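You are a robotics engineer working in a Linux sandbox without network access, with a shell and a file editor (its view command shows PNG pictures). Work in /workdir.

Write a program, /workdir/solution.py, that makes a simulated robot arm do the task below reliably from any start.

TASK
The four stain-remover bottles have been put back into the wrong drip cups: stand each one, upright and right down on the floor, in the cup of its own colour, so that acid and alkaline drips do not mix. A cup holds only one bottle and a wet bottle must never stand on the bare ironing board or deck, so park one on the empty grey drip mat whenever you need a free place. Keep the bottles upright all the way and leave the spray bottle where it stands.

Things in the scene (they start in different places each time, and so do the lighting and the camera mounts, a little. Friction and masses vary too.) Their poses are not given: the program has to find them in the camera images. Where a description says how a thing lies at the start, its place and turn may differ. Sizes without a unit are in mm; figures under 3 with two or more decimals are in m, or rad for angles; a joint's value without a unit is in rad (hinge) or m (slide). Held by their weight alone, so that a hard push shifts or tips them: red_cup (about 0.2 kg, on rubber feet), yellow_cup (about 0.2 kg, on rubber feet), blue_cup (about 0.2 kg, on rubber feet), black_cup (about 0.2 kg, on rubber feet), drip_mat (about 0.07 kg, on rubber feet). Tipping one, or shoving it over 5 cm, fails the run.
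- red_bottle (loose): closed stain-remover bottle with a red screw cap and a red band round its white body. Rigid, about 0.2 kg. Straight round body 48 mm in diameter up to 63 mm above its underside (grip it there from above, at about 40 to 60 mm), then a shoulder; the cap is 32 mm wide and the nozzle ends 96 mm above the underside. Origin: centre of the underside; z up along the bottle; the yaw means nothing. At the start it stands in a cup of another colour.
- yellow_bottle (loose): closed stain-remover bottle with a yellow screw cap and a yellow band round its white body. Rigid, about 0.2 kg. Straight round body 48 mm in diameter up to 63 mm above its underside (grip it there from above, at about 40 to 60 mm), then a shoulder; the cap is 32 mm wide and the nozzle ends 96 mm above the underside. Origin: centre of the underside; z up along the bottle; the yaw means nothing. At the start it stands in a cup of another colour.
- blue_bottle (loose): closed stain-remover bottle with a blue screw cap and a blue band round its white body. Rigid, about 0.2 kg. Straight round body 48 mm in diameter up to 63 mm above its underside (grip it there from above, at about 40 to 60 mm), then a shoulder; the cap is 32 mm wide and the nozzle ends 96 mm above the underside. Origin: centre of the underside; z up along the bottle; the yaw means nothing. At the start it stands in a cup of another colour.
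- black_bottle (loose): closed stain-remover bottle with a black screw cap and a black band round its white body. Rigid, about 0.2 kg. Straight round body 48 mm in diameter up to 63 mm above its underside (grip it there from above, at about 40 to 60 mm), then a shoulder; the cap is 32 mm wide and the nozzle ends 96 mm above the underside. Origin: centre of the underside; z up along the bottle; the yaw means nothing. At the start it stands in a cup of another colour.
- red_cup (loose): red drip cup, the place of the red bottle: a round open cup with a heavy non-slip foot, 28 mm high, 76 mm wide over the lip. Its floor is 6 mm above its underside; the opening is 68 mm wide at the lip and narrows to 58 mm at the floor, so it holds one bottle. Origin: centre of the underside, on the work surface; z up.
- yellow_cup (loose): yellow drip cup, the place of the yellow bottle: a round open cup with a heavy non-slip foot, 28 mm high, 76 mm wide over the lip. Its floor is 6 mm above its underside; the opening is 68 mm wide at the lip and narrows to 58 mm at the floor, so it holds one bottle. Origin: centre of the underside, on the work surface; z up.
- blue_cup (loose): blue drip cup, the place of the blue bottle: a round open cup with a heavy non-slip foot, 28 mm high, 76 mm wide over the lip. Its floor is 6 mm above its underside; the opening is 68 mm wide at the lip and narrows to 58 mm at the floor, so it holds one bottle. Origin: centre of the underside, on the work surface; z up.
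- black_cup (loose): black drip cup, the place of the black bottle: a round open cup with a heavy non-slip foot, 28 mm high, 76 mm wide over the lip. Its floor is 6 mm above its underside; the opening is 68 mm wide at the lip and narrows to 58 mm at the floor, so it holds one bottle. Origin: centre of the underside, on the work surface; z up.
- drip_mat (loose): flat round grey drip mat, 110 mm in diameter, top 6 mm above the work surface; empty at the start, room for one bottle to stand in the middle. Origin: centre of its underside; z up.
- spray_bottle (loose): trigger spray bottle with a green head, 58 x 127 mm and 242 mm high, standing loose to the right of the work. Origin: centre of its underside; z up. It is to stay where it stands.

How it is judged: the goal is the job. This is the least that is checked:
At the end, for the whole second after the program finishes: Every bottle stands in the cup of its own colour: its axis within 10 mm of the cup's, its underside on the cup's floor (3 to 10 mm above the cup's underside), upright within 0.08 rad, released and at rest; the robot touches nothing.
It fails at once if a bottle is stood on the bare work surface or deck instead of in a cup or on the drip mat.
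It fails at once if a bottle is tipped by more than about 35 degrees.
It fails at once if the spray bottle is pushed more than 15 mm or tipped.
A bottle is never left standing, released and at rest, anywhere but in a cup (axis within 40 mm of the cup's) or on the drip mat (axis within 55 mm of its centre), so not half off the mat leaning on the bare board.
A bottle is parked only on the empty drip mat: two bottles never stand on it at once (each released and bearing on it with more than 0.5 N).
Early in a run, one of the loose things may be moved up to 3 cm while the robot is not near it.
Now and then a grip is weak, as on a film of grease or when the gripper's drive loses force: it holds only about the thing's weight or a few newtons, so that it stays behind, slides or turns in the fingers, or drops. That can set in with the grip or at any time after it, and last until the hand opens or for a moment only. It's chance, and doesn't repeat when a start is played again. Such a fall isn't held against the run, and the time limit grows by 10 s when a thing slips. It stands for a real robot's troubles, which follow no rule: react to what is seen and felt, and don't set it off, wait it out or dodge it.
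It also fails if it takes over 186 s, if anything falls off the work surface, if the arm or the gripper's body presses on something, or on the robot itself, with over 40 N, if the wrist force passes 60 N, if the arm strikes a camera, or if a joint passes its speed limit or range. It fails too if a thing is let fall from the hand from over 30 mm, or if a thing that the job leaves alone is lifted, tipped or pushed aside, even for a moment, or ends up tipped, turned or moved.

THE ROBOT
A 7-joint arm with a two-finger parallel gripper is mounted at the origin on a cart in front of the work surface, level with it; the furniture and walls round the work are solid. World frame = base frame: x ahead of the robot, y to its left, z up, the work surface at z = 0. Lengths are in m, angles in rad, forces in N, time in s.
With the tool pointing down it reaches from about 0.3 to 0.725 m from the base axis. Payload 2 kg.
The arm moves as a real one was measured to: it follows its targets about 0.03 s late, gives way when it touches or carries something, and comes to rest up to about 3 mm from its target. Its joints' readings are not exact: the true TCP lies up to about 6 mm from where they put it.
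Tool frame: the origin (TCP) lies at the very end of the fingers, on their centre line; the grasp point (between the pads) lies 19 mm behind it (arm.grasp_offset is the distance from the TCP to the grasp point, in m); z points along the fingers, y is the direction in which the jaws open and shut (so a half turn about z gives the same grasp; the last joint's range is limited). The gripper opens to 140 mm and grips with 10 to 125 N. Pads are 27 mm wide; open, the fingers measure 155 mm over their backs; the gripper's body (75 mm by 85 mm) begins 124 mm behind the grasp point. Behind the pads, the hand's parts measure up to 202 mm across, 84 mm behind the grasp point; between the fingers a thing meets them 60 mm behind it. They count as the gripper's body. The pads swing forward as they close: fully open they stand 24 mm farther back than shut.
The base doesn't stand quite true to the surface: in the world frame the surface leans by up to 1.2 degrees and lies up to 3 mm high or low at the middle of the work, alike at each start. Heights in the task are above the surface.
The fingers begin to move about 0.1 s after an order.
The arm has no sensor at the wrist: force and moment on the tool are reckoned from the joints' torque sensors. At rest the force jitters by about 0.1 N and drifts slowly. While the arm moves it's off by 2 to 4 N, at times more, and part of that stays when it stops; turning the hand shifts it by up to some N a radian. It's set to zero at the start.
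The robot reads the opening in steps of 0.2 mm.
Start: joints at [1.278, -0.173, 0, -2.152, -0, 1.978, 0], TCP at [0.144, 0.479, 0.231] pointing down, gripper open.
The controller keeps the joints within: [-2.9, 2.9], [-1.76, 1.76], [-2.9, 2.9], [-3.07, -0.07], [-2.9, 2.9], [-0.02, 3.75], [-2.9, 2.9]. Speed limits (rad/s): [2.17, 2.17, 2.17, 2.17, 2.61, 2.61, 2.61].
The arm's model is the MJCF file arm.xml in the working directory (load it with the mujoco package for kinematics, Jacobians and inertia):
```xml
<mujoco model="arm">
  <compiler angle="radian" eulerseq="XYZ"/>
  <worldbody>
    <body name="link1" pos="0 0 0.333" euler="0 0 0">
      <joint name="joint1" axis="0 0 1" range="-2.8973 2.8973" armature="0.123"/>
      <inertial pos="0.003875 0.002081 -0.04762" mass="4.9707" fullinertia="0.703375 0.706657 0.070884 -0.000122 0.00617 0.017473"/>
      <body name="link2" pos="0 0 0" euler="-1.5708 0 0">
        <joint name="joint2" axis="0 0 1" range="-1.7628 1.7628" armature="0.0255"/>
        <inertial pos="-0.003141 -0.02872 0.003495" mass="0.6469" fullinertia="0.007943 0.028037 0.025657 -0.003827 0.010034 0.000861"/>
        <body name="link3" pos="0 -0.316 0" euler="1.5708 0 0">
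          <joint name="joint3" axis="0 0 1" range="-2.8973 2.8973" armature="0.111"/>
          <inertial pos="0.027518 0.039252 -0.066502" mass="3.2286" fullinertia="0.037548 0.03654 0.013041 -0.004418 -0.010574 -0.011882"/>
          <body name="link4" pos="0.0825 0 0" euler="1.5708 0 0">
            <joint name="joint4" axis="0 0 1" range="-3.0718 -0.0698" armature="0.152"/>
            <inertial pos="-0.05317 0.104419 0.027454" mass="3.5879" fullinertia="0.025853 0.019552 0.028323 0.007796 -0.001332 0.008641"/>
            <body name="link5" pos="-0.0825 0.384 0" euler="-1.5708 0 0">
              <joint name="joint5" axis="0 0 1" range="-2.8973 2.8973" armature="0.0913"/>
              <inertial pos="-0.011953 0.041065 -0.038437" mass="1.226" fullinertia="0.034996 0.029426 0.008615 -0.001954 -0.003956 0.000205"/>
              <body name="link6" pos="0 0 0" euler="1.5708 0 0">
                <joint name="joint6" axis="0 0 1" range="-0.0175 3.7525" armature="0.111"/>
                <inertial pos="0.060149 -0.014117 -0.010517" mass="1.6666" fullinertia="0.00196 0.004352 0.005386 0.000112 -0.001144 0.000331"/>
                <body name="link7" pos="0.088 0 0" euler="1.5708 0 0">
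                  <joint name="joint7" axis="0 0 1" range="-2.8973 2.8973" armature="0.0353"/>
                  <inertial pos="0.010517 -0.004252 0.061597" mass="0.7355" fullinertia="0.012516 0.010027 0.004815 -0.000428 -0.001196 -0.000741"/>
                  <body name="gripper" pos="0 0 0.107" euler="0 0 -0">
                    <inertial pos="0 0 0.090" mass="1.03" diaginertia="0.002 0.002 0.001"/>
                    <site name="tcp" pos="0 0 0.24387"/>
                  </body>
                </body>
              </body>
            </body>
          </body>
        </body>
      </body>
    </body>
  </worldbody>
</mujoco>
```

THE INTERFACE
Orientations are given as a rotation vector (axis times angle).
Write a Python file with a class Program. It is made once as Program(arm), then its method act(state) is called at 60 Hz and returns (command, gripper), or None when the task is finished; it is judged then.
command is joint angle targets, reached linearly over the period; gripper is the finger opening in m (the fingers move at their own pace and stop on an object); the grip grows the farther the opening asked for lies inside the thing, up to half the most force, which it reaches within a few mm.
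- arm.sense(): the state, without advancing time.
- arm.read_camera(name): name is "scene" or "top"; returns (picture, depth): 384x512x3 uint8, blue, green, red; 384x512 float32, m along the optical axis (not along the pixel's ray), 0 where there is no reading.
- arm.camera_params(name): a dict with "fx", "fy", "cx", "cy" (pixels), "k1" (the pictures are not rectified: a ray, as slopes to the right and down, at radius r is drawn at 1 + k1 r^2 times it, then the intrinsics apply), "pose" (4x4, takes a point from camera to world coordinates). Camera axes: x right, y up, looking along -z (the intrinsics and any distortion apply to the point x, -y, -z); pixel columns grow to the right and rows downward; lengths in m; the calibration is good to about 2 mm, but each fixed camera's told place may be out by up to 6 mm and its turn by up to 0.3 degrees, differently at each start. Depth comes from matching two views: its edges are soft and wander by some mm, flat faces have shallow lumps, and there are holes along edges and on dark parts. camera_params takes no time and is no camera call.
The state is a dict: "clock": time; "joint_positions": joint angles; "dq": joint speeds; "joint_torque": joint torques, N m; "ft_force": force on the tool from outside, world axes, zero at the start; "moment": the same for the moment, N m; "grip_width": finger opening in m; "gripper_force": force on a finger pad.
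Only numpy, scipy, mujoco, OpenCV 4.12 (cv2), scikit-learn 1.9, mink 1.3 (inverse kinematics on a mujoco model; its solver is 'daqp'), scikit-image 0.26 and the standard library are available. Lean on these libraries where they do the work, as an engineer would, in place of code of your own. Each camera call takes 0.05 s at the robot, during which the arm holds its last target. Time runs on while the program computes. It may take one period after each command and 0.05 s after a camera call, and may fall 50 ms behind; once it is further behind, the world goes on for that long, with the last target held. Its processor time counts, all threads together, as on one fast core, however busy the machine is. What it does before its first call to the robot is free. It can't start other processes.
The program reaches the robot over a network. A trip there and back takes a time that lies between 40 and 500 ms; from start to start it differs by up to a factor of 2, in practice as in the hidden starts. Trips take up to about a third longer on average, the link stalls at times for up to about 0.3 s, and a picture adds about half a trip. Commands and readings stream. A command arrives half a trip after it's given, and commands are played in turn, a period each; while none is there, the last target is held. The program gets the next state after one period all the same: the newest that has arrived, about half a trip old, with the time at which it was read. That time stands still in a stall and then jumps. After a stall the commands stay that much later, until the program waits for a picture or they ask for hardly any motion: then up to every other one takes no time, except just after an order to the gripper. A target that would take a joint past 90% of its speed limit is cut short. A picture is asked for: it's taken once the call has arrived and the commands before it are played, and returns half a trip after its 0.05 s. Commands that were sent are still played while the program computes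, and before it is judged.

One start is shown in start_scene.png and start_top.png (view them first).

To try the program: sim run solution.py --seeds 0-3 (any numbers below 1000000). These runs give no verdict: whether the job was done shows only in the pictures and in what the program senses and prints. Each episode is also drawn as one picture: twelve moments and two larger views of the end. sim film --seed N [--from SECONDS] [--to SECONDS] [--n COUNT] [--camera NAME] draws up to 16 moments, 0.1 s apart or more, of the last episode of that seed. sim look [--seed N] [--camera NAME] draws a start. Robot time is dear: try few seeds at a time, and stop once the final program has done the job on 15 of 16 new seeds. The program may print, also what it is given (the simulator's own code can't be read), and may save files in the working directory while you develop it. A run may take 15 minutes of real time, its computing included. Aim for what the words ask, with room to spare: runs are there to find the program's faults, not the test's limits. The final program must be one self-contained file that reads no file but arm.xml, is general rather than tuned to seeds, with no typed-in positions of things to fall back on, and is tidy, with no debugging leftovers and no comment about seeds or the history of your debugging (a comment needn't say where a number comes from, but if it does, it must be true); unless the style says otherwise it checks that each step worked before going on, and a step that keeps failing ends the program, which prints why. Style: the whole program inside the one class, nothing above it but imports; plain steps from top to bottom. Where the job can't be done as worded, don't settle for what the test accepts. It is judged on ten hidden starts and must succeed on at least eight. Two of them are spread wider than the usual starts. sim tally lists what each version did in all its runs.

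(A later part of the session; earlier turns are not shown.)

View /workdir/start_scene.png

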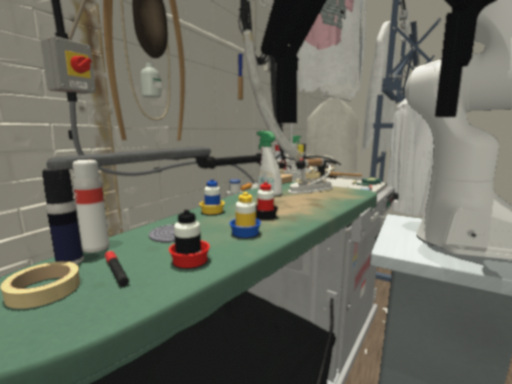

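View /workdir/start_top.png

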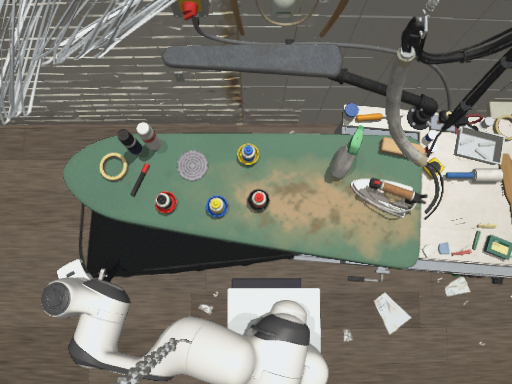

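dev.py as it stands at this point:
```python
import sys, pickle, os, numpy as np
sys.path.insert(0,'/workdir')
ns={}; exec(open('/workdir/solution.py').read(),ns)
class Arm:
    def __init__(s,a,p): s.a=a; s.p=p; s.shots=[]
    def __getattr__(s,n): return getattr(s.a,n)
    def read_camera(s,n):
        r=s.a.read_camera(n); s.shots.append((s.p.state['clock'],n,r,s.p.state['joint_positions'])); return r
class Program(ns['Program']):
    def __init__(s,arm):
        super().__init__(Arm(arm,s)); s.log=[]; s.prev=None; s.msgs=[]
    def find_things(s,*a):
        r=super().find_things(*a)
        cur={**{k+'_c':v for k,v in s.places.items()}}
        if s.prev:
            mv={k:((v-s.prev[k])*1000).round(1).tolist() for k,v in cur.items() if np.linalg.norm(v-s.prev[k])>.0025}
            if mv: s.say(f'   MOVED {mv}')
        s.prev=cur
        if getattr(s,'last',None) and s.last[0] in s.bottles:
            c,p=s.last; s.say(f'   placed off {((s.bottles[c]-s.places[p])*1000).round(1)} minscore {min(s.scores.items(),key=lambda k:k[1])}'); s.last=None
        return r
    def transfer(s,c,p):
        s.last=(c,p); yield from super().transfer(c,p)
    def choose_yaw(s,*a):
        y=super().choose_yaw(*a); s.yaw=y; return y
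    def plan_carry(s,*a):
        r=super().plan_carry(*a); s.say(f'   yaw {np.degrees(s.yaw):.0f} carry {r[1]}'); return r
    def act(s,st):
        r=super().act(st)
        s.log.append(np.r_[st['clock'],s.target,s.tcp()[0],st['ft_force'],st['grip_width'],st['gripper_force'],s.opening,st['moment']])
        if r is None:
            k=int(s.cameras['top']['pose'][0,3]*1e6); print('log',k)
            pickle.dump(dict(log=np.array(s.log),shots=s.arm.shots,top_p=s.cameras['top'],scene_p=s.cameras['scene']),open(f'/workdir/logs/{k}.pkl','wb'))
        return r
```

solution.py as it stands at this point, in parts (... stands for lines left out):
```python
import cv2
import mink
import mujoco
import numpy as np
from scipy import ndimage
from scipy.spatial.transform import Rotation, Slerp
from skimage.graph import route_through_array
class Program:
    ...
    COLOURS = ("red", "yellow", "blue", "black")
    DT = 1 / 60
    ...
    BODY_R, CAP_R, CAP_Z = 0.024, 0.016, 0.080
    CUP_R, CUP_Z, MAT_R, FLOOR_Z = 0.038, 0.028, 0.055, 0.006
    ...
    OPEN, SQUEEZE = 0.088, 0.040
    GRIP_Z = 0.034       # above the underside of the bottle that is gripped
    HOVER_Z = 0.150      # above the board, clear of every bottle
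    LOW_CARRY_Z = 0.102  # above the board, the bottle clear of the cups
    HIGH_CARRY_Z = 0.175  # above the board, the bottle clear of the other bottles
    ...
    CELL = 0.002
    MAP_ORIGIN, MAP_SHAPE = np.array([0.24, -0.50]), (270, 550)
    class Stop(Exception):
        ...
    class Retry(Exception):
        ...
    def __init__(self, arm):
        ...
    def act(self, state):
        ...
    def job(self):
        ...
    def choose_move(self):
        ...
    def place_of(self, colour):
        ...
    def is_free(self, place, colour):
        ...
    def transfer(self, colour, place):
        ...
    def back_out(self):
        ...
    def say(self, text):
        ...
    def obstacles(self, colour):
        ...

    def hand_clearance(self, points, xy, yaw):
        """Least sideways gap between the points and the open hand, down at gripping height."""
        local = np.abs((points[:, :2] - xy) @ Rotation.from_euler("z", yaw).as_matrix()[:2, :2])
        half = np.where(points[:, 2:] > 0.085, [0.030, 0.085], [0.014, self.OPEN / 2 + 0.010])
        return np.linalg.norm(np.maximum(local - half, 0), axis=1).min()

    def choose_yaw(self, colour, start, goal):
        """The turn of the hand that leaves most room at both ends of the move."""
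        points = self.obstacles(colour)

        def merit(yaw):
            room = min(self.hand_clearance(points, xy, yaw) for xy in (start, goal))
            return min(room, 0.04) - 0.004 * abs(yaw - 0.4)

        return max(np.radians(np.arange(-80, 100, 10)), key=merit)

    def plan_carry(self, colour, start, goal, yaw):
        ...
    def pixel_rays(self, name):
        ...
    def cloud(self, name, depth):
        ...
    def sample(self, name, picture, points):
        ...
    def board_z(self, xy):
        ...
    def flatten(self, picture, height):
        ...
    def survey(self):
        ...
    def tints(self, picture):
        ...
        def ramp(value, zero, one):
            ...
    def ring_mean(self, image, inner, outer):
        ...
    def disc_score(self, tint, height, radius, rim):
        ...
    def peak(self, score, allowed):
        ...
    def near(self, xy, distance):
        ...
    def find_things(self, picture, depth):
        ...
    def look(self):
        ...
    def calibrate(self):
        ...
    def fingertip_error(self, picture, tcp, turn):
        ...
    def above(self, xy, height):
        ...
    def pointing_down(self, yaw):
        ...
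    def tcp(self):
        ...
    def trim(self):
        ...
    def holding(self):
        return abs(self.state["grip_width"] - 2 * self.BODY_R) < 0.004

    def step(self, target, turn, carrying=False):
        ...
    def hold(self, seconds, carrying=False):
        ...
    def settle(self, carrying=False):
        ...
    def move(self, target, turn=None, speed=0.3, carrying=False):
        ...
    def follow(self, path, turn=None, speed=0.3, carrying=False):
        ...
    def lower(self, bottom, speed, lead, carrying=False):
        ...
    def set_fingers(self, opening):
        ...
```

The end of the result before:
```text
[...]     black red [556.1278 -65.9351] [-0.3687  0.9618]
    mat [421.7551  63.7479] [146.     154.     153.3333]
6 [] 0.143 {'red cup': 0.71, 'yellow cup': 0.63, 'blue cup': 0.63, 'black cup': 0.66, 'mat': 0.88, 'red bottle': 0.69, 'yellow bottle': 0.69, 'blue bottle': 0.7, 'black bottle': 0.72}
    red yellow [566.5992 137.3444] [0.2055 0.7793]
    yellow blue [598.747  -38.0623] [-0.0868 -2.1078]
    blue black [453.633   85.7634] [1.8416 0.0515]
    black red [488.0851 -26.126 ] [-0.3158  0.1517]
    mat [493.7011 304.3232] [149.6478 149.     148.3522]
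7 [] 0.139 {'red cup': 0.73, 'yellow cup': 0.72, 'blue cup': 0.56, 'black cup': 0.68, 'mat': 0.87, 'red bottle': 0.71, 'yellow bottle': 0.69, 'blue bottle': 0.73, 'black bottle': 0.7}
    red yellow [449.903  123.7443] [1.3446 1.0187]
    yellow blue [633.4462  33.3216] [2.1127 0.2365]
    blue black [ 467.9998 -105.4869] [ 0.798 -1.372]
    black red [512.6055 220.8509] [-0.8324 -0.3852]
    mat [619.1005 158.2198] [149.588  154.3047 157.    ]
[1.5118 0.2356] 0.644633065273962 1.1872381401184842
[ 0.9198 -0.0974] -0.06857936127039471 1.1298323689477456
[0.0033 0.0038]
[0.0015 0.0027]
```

```bash
cd /workdir; time sim run dev.py --seeds 0,4
```

```text
seed 0: ran (108.7 s, 1.15 s of it while the program computed)
  peaks (forces smoothed over 0.04 s; joint_speed as a share of its limit): {'wrist_N': 8.9, 'joint_speed': 0.65}
  printed:
       2.5 s  tip [0.43 0.37] [1.9 2.6]
       4.4 s  tip [0.57 0.1 ] [2.4 2. ]
       6.1 s  tip [ 0.55 -0.12] [1.8 1.8]
       9.2 s  black bottle: red -> mat
       9.2 s     yaw 20 carry 0.102
      20.3 s  touched True at [-1.6  0.2 -0.1]
      24.1 s     placed off [-0.2 -0.1] minscore ('black cup', np.float32(0.5597752))
      24.5 s  red bottle: black -> red
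      24.5 s     yaw -10 carry 0.102
      37.0 s  touched True at [-1.   0.4 -0.3]
      40.5 s     placed off [-0.5  1.2] minscore ('red bottle', np.float32(0.6040882))
      41.0 s  black bottle: mat -> black
      41.0 s     yaw -10 carry 0.102
      55.0 s  touched True at [ 0.3 -0.3 -1.2]
      58.2 s     placed off [0.9 0.8] minscore ('red bottle', np.float32(0.6040615))
      58.6 s  blue bottle: yellow -> mat
      58.6 s     yaw 20 carry 0.102
      70.7 s  touched True at [-1.4  0.7  0.7]
      74.4 s     placed off [0.9 0.5] minscore ('red bottle', np.float32(0.6038447))
      75.1 s  yellow bottle: blue -> yellow
      75.1 s     yaw 10 carry 0.102
      85.6 s  touched True at [-1.2  0.   3.5]
      88.5 s     placed off [-0.7 -0.1] minscore ('red bottle', np.float32(0.60351974))
      89.0 s  blue bottle: mat -> blue
      89.0 s     yaw 10 carry 0.102
     103.9 s  touched True at [-0.9 -0.8 -0.4]
     106.8 s     placed off [-2.7 -0.6] minscore ('blue bottle', np.float32(0.580541))
    Done: every bottle stands in its own cup.
    log 254094
seed 4: ran (86.29 s, 1.02 s of it while the program computed)
  peaks (forces smoothed over 0.04 s; joint_speed as a share of its limit): {'wrist_N': 10.39, 'joint_speed': 0.64}
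  printed:
       3.1 s  tip [0.51 0.28] [-8.7  2.4]
       5.1 s  tip [0.58 0.11] [-8.7  2.7]
       6.7 s  tip [ 0.61 -0.02] [-10.4   3.7]
       9.8 s  red bottle: yellow -> mat
       9.8 s     yaw 70 carry 0.102
      20.9 s  touched True at [-1.4 -0.8 -0.5]
      24.2 s     placed off [ 2.  -0.4] minscore ('black cup', np.float32(0.60706455))
      24.8 s  yellow bottle: blue -> yellow
      24.8 s     yaw 20 carry 0.102
      36.5 s  touched True at [-1.1 -0.1 -0.5]
      40.1 s     placed off [-0.   1.7] minscore ('black cup', np.float32(0.60103804))
      40.8 s  blue bottle: black -> blue
      40.8 s     yaw 20 carry 0.102
      51.5 s  touched True at [-1.2 -0.2  0.3]
      54.8 s     placed off [-2.6 -0.1] minscore ('blue bottle', np.float32(0.60682166))
      55.3 s  black bottle: red -> black
      55.3 s     yaw 70 carry 0.102
      66.5 s  touched True at [-0.9 -1.5  0.2]
      69.5 s     placed off [-0.7 -0.9] minscore ('blue bottle', np.float32(0.6072975))
      70.1 s  red bottle: mat -> red
      70.1 s     yaw 20 carry 0.102
      81.0 s  touched True at [-1.  -1.   0.4]
      84.3 s     placed off [-2.6 -0.6] minscore ('blue bottle', np.float32(0.60728055))
    Done: every bottle stands in its own cup.
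    log 255991
seed 0 drawn, picture: /workdir/pics/film_12_0.png
seed 4 drawn, picture: /workdir/pics/film_12_4.png
2 run

real	2m49.940s
user	0m0.026s
sys	0m0.000s
```

View /workdir/pics/film_12_0.png

```bash
cd /workdir; cat > pl.py <<'E'
import sys,pickle,numpy as np
np.set_printoptions(precision=1,suppress=True,linewidth=170,floatmode='fixed')
L=pickle.load(open(f'logs/{sys.argv[1]}.pkl','rb'))['log']; a,b=float(sys.argv[2]),float(sys.argv[3]); k=int(sys.argv[4])
for r in L[(L[:,0]>a)&(L[:,0]<b)][::k]: print(f'{r[0]:.2f}',r[1:4]*1000,r[4:7]*1000,'F',r[7:10],'w %.1f g %.1f'%(r[10]*1000,r[11]),'M',r[13:16]*100)
E
python3 pl.py 254094 77 87 7
```

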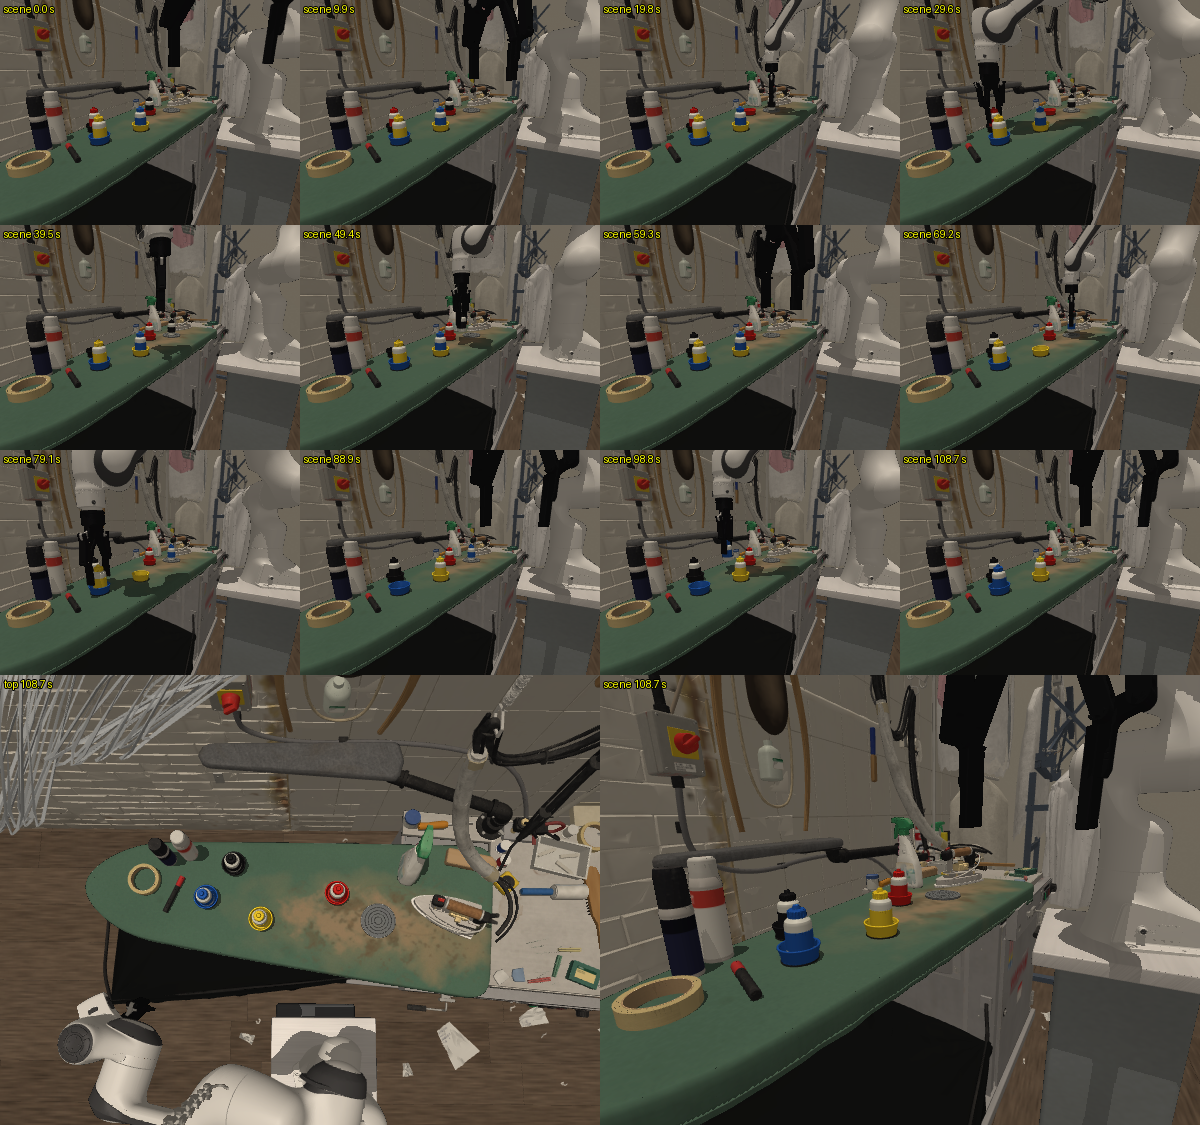

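```text
77.01 [521.1 365.7 117.1] [518.9 365.0 139.2] F [ 1.7 -3.2  1.1] w 87.9 g 0.0 M [-56.2 -21.6 -10.6]
77.12 [521.1 365.7 108.2] [519.4 365.2 121.1] F [ 2.9 -4.7 -1.3] w 87.9 g 0.0 M [-79.7 -40.0 -14.9]
77.24 [521.1 365.7 107.3] [520.0 365.6 106.5] F [ 3.9 -2.4 -2.2] w 87.9 g 0.0 M [-40.8 -58.6 -19.2]
77.36 [521.1 365.7 107.3] [520.5 365.9 104.5] F [ 3.9 -3.0 -1.0] w 87.9 g 0.0 M [-51.1 -54.5 -20.0]
77.47 [521.1 365.7 107.3] [521.3 366.4 107.1] F [ 3.8 -2.5 -0.5] w 87.9 g 0.0 M [-46.0 -54.3 -18.7]
77.59 [521.1 365.7 107.2] [520.9 366.2 107.0] F [ 3.6 -2.6 -1.1] w 87.9 g 0.0 M [-47.4 -55.8 -19.0]
77.71 [521.1 365.6 104.3] [520.8 366.1 106.9] F [ 3.5 -2.4 -1.3] w 87.9 g 0.0 M [-45.7 -52.6 -18.4]
77.82 [521.1 365.4  97.8] [520.5 365.9 106.4] F [ 3.7 -2.5 -0.2] w 87.9 g 0.0 M [-41.8 -54.1 -18.1]
77.94 [521.2 365.2  90.8] [519.4 365.1 101.5] F [ 4.3 -3.0  0.4] w 87.9 g 0.0 M [-47.0 -69.4 -23.1]
78.06 [521.2 365.2  83.8] [519.8 365.1  92.7] F [ 2.5 -3.9 -1.2] w 87.9 g 0.0 M [-67.2 -35.7 -14.1]
78.17 [521.2 365.2  76.8] [520.0 365.0  85.2] F [ 3.2 -2.3 -0.5] w 87.9 g 0.0 M [-39.1 -48.4 -17.1]
78.29 [521.2 365.2  69.8] [519.9 365.0  79.2] F [ 3.6 -3.0 -0.2] w 87.9 g 0.0 M [-51.9 -53.3 -18.9]
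78.41 [521.2 365.2  62.8] [519.8 364.9  72.1] F [ 3.8 -2.4 -0.2] w 87.9 g 0.0 M [-42.7 -58.8 -19.7]
78.53 [521.2 365.2  55.8] [519.9 364.9  64.7] F [ 2.3 -3.1 -1.0] w 87.9 g 0.0 M [-51.4 -31.1 -11.4]
78.64 [521.2 365.2  48.8] [519.9 364.9  57.8] F [ 3.0 -3.5 -0.7] w 87.9 g 0.0 M [-59.1 -45.4 -15.3]
78.76 [521.2 365.2  41.8] [519.9 364.9  51.0] F [ 2.0 -2.5 -0.4] w 87.9 g 0.0 M [-44.3 -25.7 -11.0]
78.88 [521.2 365.2  39.3] [519.9 364.9  43.9] F [ 2.2 -2.5 -0.6] w 87.9 g 0.0 M [-43.6 -29.1 -11.2]
78.88 [521.2 365.2  39.3] [519.9 364.9  43.9] F [ 2.2 -2.5 -0.6] w 87.9 g 0.0 M [-43.6 -29.1 -11.2]
78.88 [521.2 365.2  39.3] [519.9 364.9  43.9] F [ 2.2 -2.5 -0.6] w 87.9 g 0.0 M [-43.6 -29.1 -11.2]
79.22 [521.2 365.2  39.3] [520.9 365.6  38.9] F [ 2.4 -2.8  0.0] w 87.9 g 0.0 M [-45.7 -34.3 -13.4]
79.33 [521.2 365.2  39.3] [520.9 365.6  38.8] F [ 2.5 -2.9 -0.2] w 87.9 g 0.0 M [-47.4 -36.8 -13.2]
79.46 [521.2 365.2  39.3] [520.9 365.6  38.8] F [ 2.6 -2.9 -0.2] w 87.9 g 0.0 M [-48.9 -36.7 -15.0]
79.46 [521.2 365.2  39.3] [520.9 365.6  38.8] F [ 2.6 -2.9 -0.2] w 87.9 g 0.0 M [-48.9 -36.7 -15.0]
79.69 [521.2 365.2  39.3] [521.4 365.6  40.0] F [ 3.5 -2.7  0.3] w 45.1 g 62.2 M [-41.6 -55.0 -12.7]
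79.81 [521.2 365.2  39.3] [520.8 365.3  39.4] F [ 2.8 -3.8 -0.5] w 45.1 g 62.3 M [-66.1 -32.8 -18.0]
79.92 [521.2 365.2  39.3] [520.8 365.2  39.3] F [ 3.2 -3.4  0.7] w 45.1 g 62.5 M [-51.8 -49.3 -16.4]
80.04 [521.2 365.2  41.8] [520.8 365.3  39.3] F [ 3.2 -3.4  0.8] w 45.1 g 62.5 M [-53.1 -47.9 -15.9]
80.16 [521.2 365.2  47.8] [520.8 365.3  39.4] F [ 3.2 -3.3 -0.3] w 45.1 g 62.5 M [-52.7 -52.7 -17.2]
80.28 [521.2 365.2  56.6] [521.0 365.4  40.5] F [ 2.8 -3.7 -2.8] w 45.1 g 62.3 M [-59.6 -39.3 -15.3]
80.39 [521.2 365.2  67.1] [521.3 365.6  47.9] F [ 4.4 -2.8 -3.5] w 45.1 g 62.3 M [-50.8 -66.6 -23.0]
80.51 [521.2 365.2  78.0] [521.2 365.6  59.8] F [ 4.3 -3.7 -1.8] w 45.1 g 62.2 M [-58.5 -64.9 -22.6]
80.62 [521.2 365.2  88.0] [521.1 365.5  70.8] F [ 3.7 -3.1 -3.8] w 45.1 g 62.2 M [-61.5 -57.8 -20.8]
80.74 [521.2 365.2  95.7] [521.1 365.5  81.0] F [ 3.8 -2.7 -3.4] w 45.1 g 62.2 M [-51.3 -56.1 -19.4]
80.86 [521.2 365.2 100.3] [521.1 365.5  90.5] F [ 3.0 -3.0 -3.1] w 45.1 g 62.2 M [-58.0 -41.1 -15.0]
80.97 [521.2 365.2 101.3] [520.9 365.4  97.2] F [ 2.9 -3.3 -2.3] w 45.1 g 62.2 M [-62.6 -41.6 -14.7]
81.09 [521.2 365.2 101.3] [520.8 365.3  99.8] F [ 2.6 -3.9 -2.6] w 45.1 g 62.2 M [-71.7 -36.9 -14.9]
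81.21 [521.2 365.2 101.3] [520.7 365.3  99.8] F [ 2.6 -3.9 -3.2] w 45.1 g 62.2 M [-71.5 -35.7 -14.8]
81.33 [520.7 362.5 101.2] [520.7 365.3  99.8] F [ 2.6 -3.7 -3.2] w 45.1 g 62.2 M [-70.3 -35.6 -13.9]
81.44 [520.3 353.2 101.2] [520.7 365.1  99.7] F [ 2.6 -3.0 -3.0] w 45.1 g 62.2 M [-58.2 -37.1 -14.6]
81.56 [517.0 339.2 101.2] [519.6 359.2  98.9] F [ 3.0 -1.1 -2.0] w 45.1 g 62.2 M [-17.7 -43.7 -16.2]
81.67 [513.0 321.2 101.2] [518.8 344.8  99.4] F [ 2.5 -2.0 -1.2] w 45.1 g 62.2 M [-30.8 -38.1 -10.8]
81.78 [508.3 300.2 101.1] [515.1 328.5 100.0] F [ 3.1 -2.2 -1.0] w 45.1 g 62.2 M [-32.5 -45.6 -15.2]
81.91 [505.2 277.2 101.1] [509.4 307.6 100.0] F [ 3.2 -2.3 -1.7] w 45.1 g 62.2 M [-34.5 -50.1 -17.0]
82.03 [500.8 254.2 101.1] [505.5 284.6  99.8] F [ 3.0 -4.0 -1.7] w 45.8 g 46.7 M [-66.9 -47.2 -17.6]
82.14 [490.9 234.2 101.1] [503.2 260.3 100.0] F [ 3.8 -4.0 -2.5] w 44.9 g 63.2 M [-69.2 -57.7 -17.5]
82.26 [478.5 218.6 101.1] [495.9 238.3  99.5] F [ 6.0 -3.4 -2.3] w 44.9 g 63.2 M [-57.1 -93.2 -26.3]
82.38 [466.8 207.3 101.2] [482.7 221.8  99.8] F [ 4.2 -4.1 -2.8] w 44.9 g 63.2 M [-68.0 -64.3 -21.4]
82.49 [458.4 199.5 101.2] [469.1 210.0 100.4] F [ 3.3 -4.4 -0.9] w 44.9 g 63.3 M [-65.5 -52.0 -20.1]
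82.61 [453.8 195.4 101.2] [459.0 201.2 100.3] F [ 4.0 -4.9 -0.7] w 44.9 g 63.3 M [-77.9 -61.7 -23.3]
82.72 [453.0 194.8 101.2] [453.2 195.6 100.0] F [ 3.3 -4.7 -2.0] w 44.9 g 63.3 M [-76.4 -51.3 -19.9]
82.84 [453.0 194.8 101.2] [451.3 194.3 100.1] F [ 3.9 -4.8 -1.9] w 44.9 g 63.3 M [-77.1 -61.6 -22.5]
82.96 [453.0 194.8 100.9] [451.4 194.6 100.2] F [ 4.3 -4.2 -1.9] w 44.9 g 63.3 M [-70.8 -66.4 -23.4]
83.08 [453.4 194.9  95.1] [451.4 194.6 100.2] F [ 4.3 -4.3 -1.9] w 44.9 g 63.3 M [-70.2 -67.1 -24.3]
83.19 [453.9 195.0  85.0] [451.4 194.6  98.8] F [ 4.4 -4.5 -0.0] w 44.9 g 63.3 M [-72.6 -67.3 -23.2]
83.31 [454.4 195.0  76.1] [451.4 194.5  89.5] F [ 5.0 -4.5 -1.2] w 44.9 g 63.3 M [-75.6 -74.2 -25.6]
83.42 [454.6 195.1  73.2] [452.1 194.8  76.3] F [ 2.4 -2.8 -2.8] w 44.9 g 63.3 M [-46.6 -33.7 -12.5]
83.54 [454.6 195.1  72.2] [453.1 195.1  70.1] F [ 3.8 -2.6 -2.6] w 44.9 g 63.3 M [-40.0 -57.7 -18.0]
83.66 [454.6 195.1  70.1] [453.7 195.3  71.1] F [ 3.2 -2.3 -1.5] w 44.9 g 63.3 M [-35.8 -45.9 -16.3]
83.78 [454.6 195.1  67.7] [453.3 195.1  70.7] F [ 3.5 -2.4 -2.0] w 44.9 g 63.3 M [-40.7 -51.4 -17.4]
83.89 [454.6 195.1  65.4] [452.6 194.8  68.3] F [ 3.1 -2.2 -1.8] w 44.9 g 63.3 M [-35.0 -45.3 -15.9]
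84.01 [454.6 195.1  63.1] [452.9 194.9  65.4] F [ 3.3 -2.3 -1.8] w 44.9 g 63.3 M [-36.4 -51.3 -17.0]
84.12 [454.6 195.1  60.7] [452.9 194.9  63.2] F [ 3.0 -2.2 -2.3] w 44.9 g 63.3 M [-37.7 -44.0 -15.1]
84.24 [454.6 195.1  58.4] [452.9 194.9  61.1] F [ 4.1 -2.1 -2.1] w 44.9 g 63.3 M [-34.8 -63.9 -20.7]
84.36 [454.6 195.1  56.1] [452.9 194.9  58.7] F [ 3.9 -2.4 -2.2] w 44.9 g 63.3 M [-40.9 -59.9 -20.2]
84.47 [454.6 195.1  53.7] [452.9 194.9  56.3] F [ 3.8 -2.1 -1.5] w 44.9 g 63.3 M [-30.9 -57.8 -19.0]
84.59 [454.6 195.1  51.4] [452.9 194.9  54.0] F [ 2.7 -2.5 -1.2] w 44.9 g 63.3 M [-38.3 -38.9 -14.7]
84.71 [454.6 195.1  49.1] [452.9 194.9  51.7] F [ 3.4 -2.9 -1.9] w 44.9 g 63.3 M [-46.3 -50.6 -17.6]
84.83 [454.6 195.1  46.7] [452.9 194.9  49.3] F [ 2.6 -2.9 -1.5] w 44.9 g 63.3 M [-44.5 -36.8 -12.4]
84.94 [454.6 195.1  44.4] [452.9 194.9  47.0] F [ 2.8 -3.8 -2.2] w 44.9 g 63.3 M [-65.9 -42.3 -15.6]
85.06 [454.6 195.1  42.1] [452.9 194.9  44.7] F [ 3.0 -4.5 -1.7] w 44.9 g 63.3 M [-73.4 -44.5 -17.1]
85.17 [454.6 195.1  39.7] [453.0 194.9  42.7] F [ 1.5 -5.1  4.8] w 44.9 g 63.9 M [-108.1   19.4  -17.7]
85.29 [454.6 195.1  42.8] [453.3 195.0  42.6] F [ 1.8 -4.2  4.7] w 44.9 g 63.8 M [-78.2   1.3 -15.1]
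85.40 [454.6 195.1  43.3] [453.4 195.0  42.7] F [ 2.2 -4.1  2.5] w 44.9 g 63.8 M [-73.9 -11.4 -17.7]
85.53 [454.6 195.1  43.3] [453.4 195.1  42.7] F [ 2.5 -4.1  0.9] w 44.9 g 63.6 M [-70.8 -22.2 -16.5]
85.63 [454.6 195.1  43.3] [453.4 195.1  42.7] F [ 2.5 -4.2  0.9] w 44.9 g 63.6 M [-71.1 -22.5 -17.6]
85.76 [454.6 195.1  43.3] [453.4 195.1  42.7] F [ 2.5 -4.1  0.8] w 44.9 g 63.6 M [-71.8 -23.6 -17.9]
85.88 [454.6 195.1  43.3] [453.4 195.1  42.7] F [ 3.1 -3.9 -0.5] w 60.9 g 0.0 M [-66.0 -44.1 -16.8]
85.99 [454.6 195.1  43.4] [453.4 195.1  42.7] F [ 3.3 -3.6 -0.5] w 87.2 g 0.0 M [-62.4 -48.2 -17.9]
86.11 [454.6 195.1  48.9] [453.4 195.1  42.7] F [ 3.2 -3.7 -1.0] w 87.9 g 0.0 M [-64.3 -47.1 -17.9]
86.22 [454.6 195.1  62.3] [454.1 195.4  43.8] F [ 3.4 -3.4 -2.4] w 87.9 g 0.0 M [-63.3 -51.1 -18.7]
86.34 [454.6 195.1  81.3] [455.3 195.9  53.3] F [ 4.3 -3.3 -3.9] w 87.9 g 0.0 M [-65.8 -60.8 -22.6]
86.46 [454.6 195.1 102.8] [455.4 196.0  73.2] F [ 4.9 -4.7 -1.1] w 87.9 g 0.0 M [-83.0 -75.7 -26.9]
86.58 [454.6 195.1 123.3] [455.1 196.0  95.9] F [ 4.7 -3.1 -1.9] w 87.9 g 0.0 M [-57.8 -71.1 -24.4]
86.69 [454.6 195.1 139.4] [454.9 195.9 117.1] F [ 3.5 -3.9 -1.2] w 87.9 g 0.0 M [-71.6 -48.9 -18.3]
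86.81 [454.6 195.1 148.6] [454.9 195.9 135.4] F [ 2.3 -2.9 -0.5] w 87.9 g 0.0 M [-56.2 -29.0 -11.7]
86.92 [453.9 195.7 150.2] [454.5 195.8 147.5] F [ 1.9 -3.6  0.3] w 87.9 g 0.0 M [-63.9 -25.0 -12.5]
```

```bash
cd /workdir; python3 - <<'E'
s=open('solution.py').read()
s=s.replace('''return abs(self.state["grip_width"] - 2 * self.BODY_R) < 0.004''','''"""Whether the fingers are on the body; the pads give by about 3 mm under the grip."""
        return self.SQUEEZE + 0.002 < self.state["grip_width"] < 2 * self.BODY_R + 0.004''')
open('solution.py','w').write(s)
s=open('dev.py').read()
s=s.replace('''    def choose_yaw''','''    def trim(s):
        s.arm.read_camera('scene'); return super().trim()
    def choose_yaw''')
s=s.replace('''        if r is None:''','''        if s.opening==s.SQUEEZE and st['grip_width']<.052 and len(s.log)>30 and s.log[-20][10]<.052:
            weak=st['gripper_force']<55
            if weak!=getattr(s,'weak',False): s.say(f"   WEAK {weak} g {st['gripper_force']:.1f} w {st['grip_width']:.4f} z {s.tcp()[0][2]:.3f}")
            s.weak=weak
        if r is None:''')
open('dev.py','w').write(s)
E
time sim run dev.py --seeds 10-17 | grep -v "carry 0.102"
```

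```text
seed 10: ran (90.41 s, 1.06 s of it while the program computed)
  peaks (forces smoothed over 0.04 s; joint_speed as a share of its limit): {'wrist_N': 10.85, 'joint_speed': 0.58}
  printed:
       3.1 s  tip [0.46 0.35] [-2.4  5.1]
       4.9 s  tip [0.55 0.17] [-1.7  5.4]
       6.6 s  tip [ 0.58 -0.  ] [-1.4  5.4]
       9.6 s  red bottle: yellow -> mat
      21.0 s  touched True at [-1.  -0.8 -0. ]
      24.3 s     placed off [-1.9  0.9] minscore ('blue cup', np.float32(0.603293))
      24.9 s  yellow bottle: blue -> yellow
      37.0 s  touched True at [-1.2 -0.3 -0. ]
      40.4 s     placed off [-1.4  1. ] minscore ('yellow bottle', np.float32(0.6353235))
      41.0 s  blue bottle: black -> blue
      54.5 s  touched True at [-1.  -0.6 -0.2]
      57.6 s     placed off [-2.  -0.1] minscore ('blue bottle', np.float32(0.5457305))
      58.1 s  black bottle: red -> black
      69.9 s  touched True at [-1.1  0.   0.1]
      73.2 s     placed off [0.1 1.4] minscore ('blue bottle', np.float32(0.5451224))
      73.7 s  red bottle: mat -> red
      85.4 s  touched True at [-0.9 -0.6  0.6]
      88.4 s     placed off [-0.7 -0.7] minscore ('blue bottle', np.float32(0.54479694))
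    Done: every bottle stands in its own cup.
    log 243318
seed 11: ran (90.11 s, 1.11 s of it while the program computed)
  peaks (forces smoothed over 0.04 s; joint_speed as a share of its limit): {'wrist_N': 10.15, 'joint_speed': 0.67}
  printed:
       3.0 s  tip [0.55 0.27] [-10.7   1.8]
       4.7 s  tip [0.59 0.07] [-10.1   1.7]
       6.4 s  tip [ 0.57 -0.12] [-9.4  1.6]
       9.6 s  black bottle: red -> mat
      21.0 s  touched True at [-0.8 -1.4  0.3]
      24.1 s     placed off [-1.1 -0.8] minscore ('black cup', np.float32(0.62411624))
      24.5 s  red bottle: yellow -> red
      35.9 s  touched True at [-1.  -1.   0.3]
      39.1 s     placed off [-2.8 -0.5] minscore ('black cup', np.float32(0.6185704))
      39.6 s  yellow bottle: blue -> yellow
      51.6 s  touched True at [-1.3 -0.6  0.5]
      55.1 s     placed off [-1.9  0. ] minscore ('black cup', np.float32(0.62058365))
      55.6 s  blue bottle: black -> blue
      67.1 s  touched True at [-0.9  0.4 -0.4]
      70.7 s     placed off [0.4 0. ] minscore ('yellow bottle', np.float32(0.646674))
      71.2 s  black bottle: mat -> black
      84.4 s  touched True at [-1.   0.2 -0.7]
      88.2 s     placed off [-0.1  2.8] minscore ('black bottle', np.float32(0.6235017))
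    Done: every bottle stands in its own cup.
    log 231341
seed 12: ran (85.83 s, 1.04 s of it while the program computed)
  peaks (forces smoothed over 0.04 s; joint_speed as a share of its limit): {'wrist_N': 10.01, 'joint_speed': 0.55}
  printed:
       2.5 s  tip [0.42 0.44] [-1.2  6.6]
       4.5 s  tip [0.59 0.11] [-1.   6.2]
       6.0 s  tip [ 0.58 -0.05] [-1.7  6.2]
       8.9 s  red bottle: yellow -> mat
      19.8 s  touched True at [-1.6 -0.3 -0.4]
      23.4 s     placed off [0.1 0.8] minscore ('red cup', np.float32(0.6127953))
      23.8 s  yellow bottle: blue -> yellow
      34.7 s  touched True at [-1.2 -0.1 -0.1]
      37.9 s     placed off [-0.7  0.9] minscore ('red cup', np.float32(0.61274624))
      38.3 s  blue bottle: black -> blue
      48.6 s  touched True at [-1.3 -0.3 -0.3]
      51.8 s     placed off [-1.3 -0.4] minscore ('blue bottle', np.float32(0.559874))
      52.2 s  black bottle: red -> black
      62.9 s  touched True at [-1.  -0.3 -0.4]
      65.9 s     placed off [-1.3 -1.1] minscore ('blue bottle', np.float32(0.56078553))
      66.3 s  red bottle: mat -> red
      80.9 s  touched True at [-0.7 -0.7  1.8]
      84.0 s     placed off [-2.2  0. ] minscore ('blue bottle', np.float32(0.55969596))
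    Done: every bottle stands in its own cup.
    log 235289
seed 13: ran (111.02 s, 1.2 s of it while the program computed)
  peaks (forces smoothed over 0.04 s; joint_speed as a share of its limit): {'wrist_N': 11.58, 'joint_speed': 0.57}
  printed:
       2.9 s  tip [0.46 0.36] [2.7 4.5]
       4.8 s  tip [0.56 0.14] [3.5 4.6]
       6.6 s  tip [ 0.62 -0.09] [3.8 4.1]
      10.0 s  blue bottle: yellow -> mat
      21.4 s  touched True at [-0.9 -1.2  0.4]
      24.4 s     placed off [-1.9 -0.6] minscore ('yellow bottle', np.float32(0.6685546))
      25.1 s  yellow bottle: blue -> yellow
      37.4 s  touched True at [-0.8 -1.2  0.4]
      40.5 s     placed off [-2.3 -1.3] minscore ('yellow bottle', np.float32(0.6074523))
      41.2 s  blue bottle: mat -> blue
      54.3 s  touched True at [-1.3 -0.7 -0.5]
      57.6 s     placed off [-0.8  1.1] minscore ('yellow bottle', np.float32(0.6074572))
      58.2 s  red bottle: black -> mat
      70.8 s  touched True at [-1.1 -1.3  0.4]
      73.8 s     placed off [-1.8 -0.4] minscore ('yellow bottle', np.float32(0.6077313))
      74.4 s  black bottle: red -> black
      87.7 s  touched True at [-1.  -1.2  0.7]
      90.7 s     placed off [-2.1 -1.5] minscore ('yellow bottle', np.float32(0.60802627))
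      91.3 s  red bottle: mat -> red
     105.3 s  touched True at [-1.2 -0.3 -0.7]
     109.0 s     placed off [-1.3  2.3] minscore ('yellow bottle', np.float32(0.60784))
    Done: every bottle stands in its own cup.
    log 254256
seed 14: ran (109.68 s, 1.23 s of it while the program computed)
  peaks (forces smoothed over 0.04 s; joint_speed as a share of its limit): {'wrist_N': 11.28, 'joint_speed': 0.69}
  printed:
       2.9 s  tip [0.5 0.3] [-2.8  8.6]
       4.6 s  tip [0.57 0.09] [-4.5 10.2]
       6.2 s  tip [ 0.56 -0.12] [-2.3  9.3]
       9.4 s  yellow bottle: blue -> mat
      20.1 s  touched True at [-1.1 -0.9  0.5]
      23.2 s     placed off [-2.   1.4] minscore ('black cup', np.float32(0.57748353))
      23.7 s  blue bottle: yellow -> blue
      37.1 s  touched True at [-0.9 -1.1  0. ]
      40.2 s     placed off [-2.3 -0.3] minscore ('black cup', np.float32(0.5747011))
      40.7 s  yellow bottle: mat -> yellow
      54.4 s  touched True at [-1.1  0.4 -0.3]
      58.1 s     placed off [2.  0.2] minscore ('black cup', np.float32(0.5719811))
      58.7 s  black bottle: red -> mat
      67.4 s     WEAK True g 46.6 w 0.0460 z 0.095
      67.5 s     WEAK False g 61.1 w 0.0451 z 0.095
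      71.4 s  touched True at [-1.1 -1.   2.6]
      74.5 s     placed off [-2.3  0.6] minscore ('black cup', np.float32(0.5738701))
      75.0 s  red bottle: black -> red
      87.7 s  touched True at [-1.2 -1.  -0.6]
      90.9 s     placed off [-2.1 -1. ] minscore ('yellow cup', np.float32(0.6528402))
      91.5 s  black bottle: mat -> black
     103.9 s  touched True at [-1.3 -0.2  0.2]
     107.8 s     placed off [2.5 2.3] minscore ('black cup', np.float32(0.64607364))
    Done: every bottle stands in its own cup.
    log 230170
seed 15: ran (114.01 s, 1.28 s of it while the program computed)
  peaks (forces smoothed over 0.04 s; joint_speed as a share of its limit): {'wrist_N': 9.37, 'joint_speed': 0.66}
  printed:
       2.9 s  tip [0.54 0.2 ] [-3.3  6.5]
       4.3 s  tip [0.57 0.05] [-3.   6.6]
       6.0 s  tip [ 0.56 -0.15] [-1.5  6.1]
       9.2 s  red bottle: black -> mat
      20.7 s  touched True at [-1.1 -0.9 -0. ]
      24.0 s     placed off [-1.7  1.4] minscore ('yellow cup', np.float32(0.612603))
      24.5 s  black bottle: red -> black
      37.8 s  touched True at [-1.1 -0.6  0.2]
      41.5 s     placed off [-1.4  3.3] minscore ('black bottle', np.float32(0.5813303))
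      42.0 s  red bottle: mat -> red
      53.4 s  touched True at [-0.8 -1.3 -0.5]
      56.4 s     placed off [-0.7 -1.5] minscore ('black bottle', np.float32(0.58277166))
      56.8 s  yellow bottle: blue -> mat
      61.8 s     WEAK True g 10.2 w 0.0472 z 0.041
      62.4 s  yellow bottle: it slipped out of the fingers
      65.3 s     placed off [-142.3  -24.3] minscore ('black bottle', np.float32(0.5821285))
      65.8 s  yellow bottle: blue -> mat
      70.8 s     WEAK False g 62.3 w 0.0449 z 0.041
      76.4 s  touched True at [-1.3 -1.2  0.3]
      79.7 s     placed off [-0.7  1. ] minscore ('black bottle', np.float32(0.5821138))
      80.2 s  blue bottle: yellow -> blue
      92.3 s  touched True at [-1.  -1.  -0.3]
      95.4 s     placed off [-0.6 -0.6] minscore ('black bottle', np.float32(0.5823723))
      95.8 s  yellow bottle: mat -> yellow
     101.4 s     WEAK True g 52.8 w 0.0456 z 0.040
     108.4 s  touched True at [-1.   0.2 -1.7]
     112.1 s     placed off [-0.   0.3] minscore ('yellow bottle', np.float32(0.5759275))
    Done: every bottle stands in its own cup.
    log 233925
seed 16: ran (100.29 s, 1.3 s of it while the program computed)
  peaks (forces smoothed over 0.04 s; joint_speed as a share of its limit): {'wrist_N': 12.51, 'joint_speed': 0.78}
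  printed:
       2.8 s  tip [0.51 0.35] [-5.6 -2.6]
       4.5 s  tip [0.56 0.15] [-4.9 -2.6]
       6.2 s  tip [ 0.55 -0.07] [-4.2 -2.9]
       9.1 s  blue bottle: yellow -> mat
      20.1 s  touched True at [-1.3 -0.7  0.5]
      23.4 s     placed off [-1.4  0.7] minscore ('blue cup', np.float32(0.5881581))
      23.8 s  yellow bottle: blue -> yellow
      35.3 s  touched True at [-1.   0.  -0.6]
      38.7 s     placed off [-0.4 -0.7] minscore ('red cup', np.float32(0.63755333))
      39.4 s  blue bottle: mat -> blue
      50.5 s  touched True at [-1.2 -1.1  0.1]
      54.2 s     placed off [0.8 1.1] minscore ('blue bottle', np.float32(0.5484468))
      54.7 s  red bottle: black -> mat
      65.2 s  touched True at [-1.4  0.1 -0. ]
      68.5 s     placed off [0.3 0.8] minscore ('blue bottle', np.float32(0.54858756))
      68.9 s  black bottle: red -> black
      79.8 s  touched True at [-0.8 -0.1 -0.6]
      82.8 s     placed off [0.4 0.2] minscore ('blue bottle', np.float32(0.5488447))
      83.3 s  red bottle: mat -> red
      90.7 s     WEAK True g 46.9 w 0.0456 z 0.098
      90.8 s     WEAK False g 64.1 w 0.0449 z 0.098
      95.4 s  touched True at [-0.6 -1.5  2.5]
      98.2 s     placed off [-1.  -1.6] minscore ('blue bottle', np.float32(0.54996884))
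    Done: every bottle stands in its own cup.
    log 228148
seed 17: ran (88.13 s, 1.05 s of it while the program computed)
  peaks (forces smoothed over 0.04 s; joint_speed as a share of its limit): {'wrist_N': 11.76, 'joint_speed': 0.67}
  printed:
       2.9 s  tip [0.5 0.2] [-8.6  4.8]
       4.6 s  tip [0.62 0.04] [-8.4  5.8]
       6.1 s  tip [ 0.57 -0.07] [-8.4  5.8]
       9.2 s  yellow bottle: blue -> mat
      18.3 s     WEAK True g 49.1 w 0.0453 z 0.072
      20.4 s     WEAK False g 59.8 w 0.0453 z 0.035
      20.9 s  touched True at [-0.3  0.2 -5.7]
      24.7 s     placed off [1.1 0.5] minscore ('black cup', np.float32(0.5539725))
      25.2 s  blue bottle: black -> blue
      30.6 s     WEAK True g 45.1 w 0.0458 z 0.040
      36.5 s     WEAK False g 61.5 w 0.0451 z 0.038
      37.0 s  touched True at [-0.3 -0.1 -2.6]
      40.5 s     placed off [0.4 0.2] minscore ('blue bottle', np.float32(0.6167344))
      41.1 s  black bottle: red -> black
      52.5 s  touched True at [-0.9 -0.9  0.9]
      55.8 s     placed off [-2.3 -0. ] minscore ('black cup', np.float32(0.59802014))
      56.2 s  red bottle: yellow -> red
      67.6 s  touched True at [-0.8 -1.   0.2]
      70.7 s     placed off [-0.7  0.1] minscore ('black cup', np.float32(0.5987536))
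      71.2 s  yellow bottle: mat -> yellow
      82.9 s  touched True at [-1.  -1.1 -0.4]
      86.2 s     placed off [ 0.4 -1. ] minscore ('black cup', np.float32(0.59434456))
    Done: every bottle stands in its own cup.
    log 251069
seed 10 drawn, picture: /workdir/pics/film_20_10.png
seed 11 drawn, picture: /workdir/pics/film_20_11.png
seed 12 drawn, picture: /workdir/pics/film_20_12.png
seed 13 drawn, picture: /workdir/pics/film_20_13.png
seed 14 drawn, picture: /workdir/pics/film_20_14.png
seed 15 drawn, picture: /workdir/pics/film_20_15.png
seed 16 drawn, picture: /workdir/pics/film_20_16.png
seed 17 drawn, picture: /workdir/pics/film_20_17.png
8 run

real	10m50.592s
user	0m0.032s
sys	0m0.016s
```

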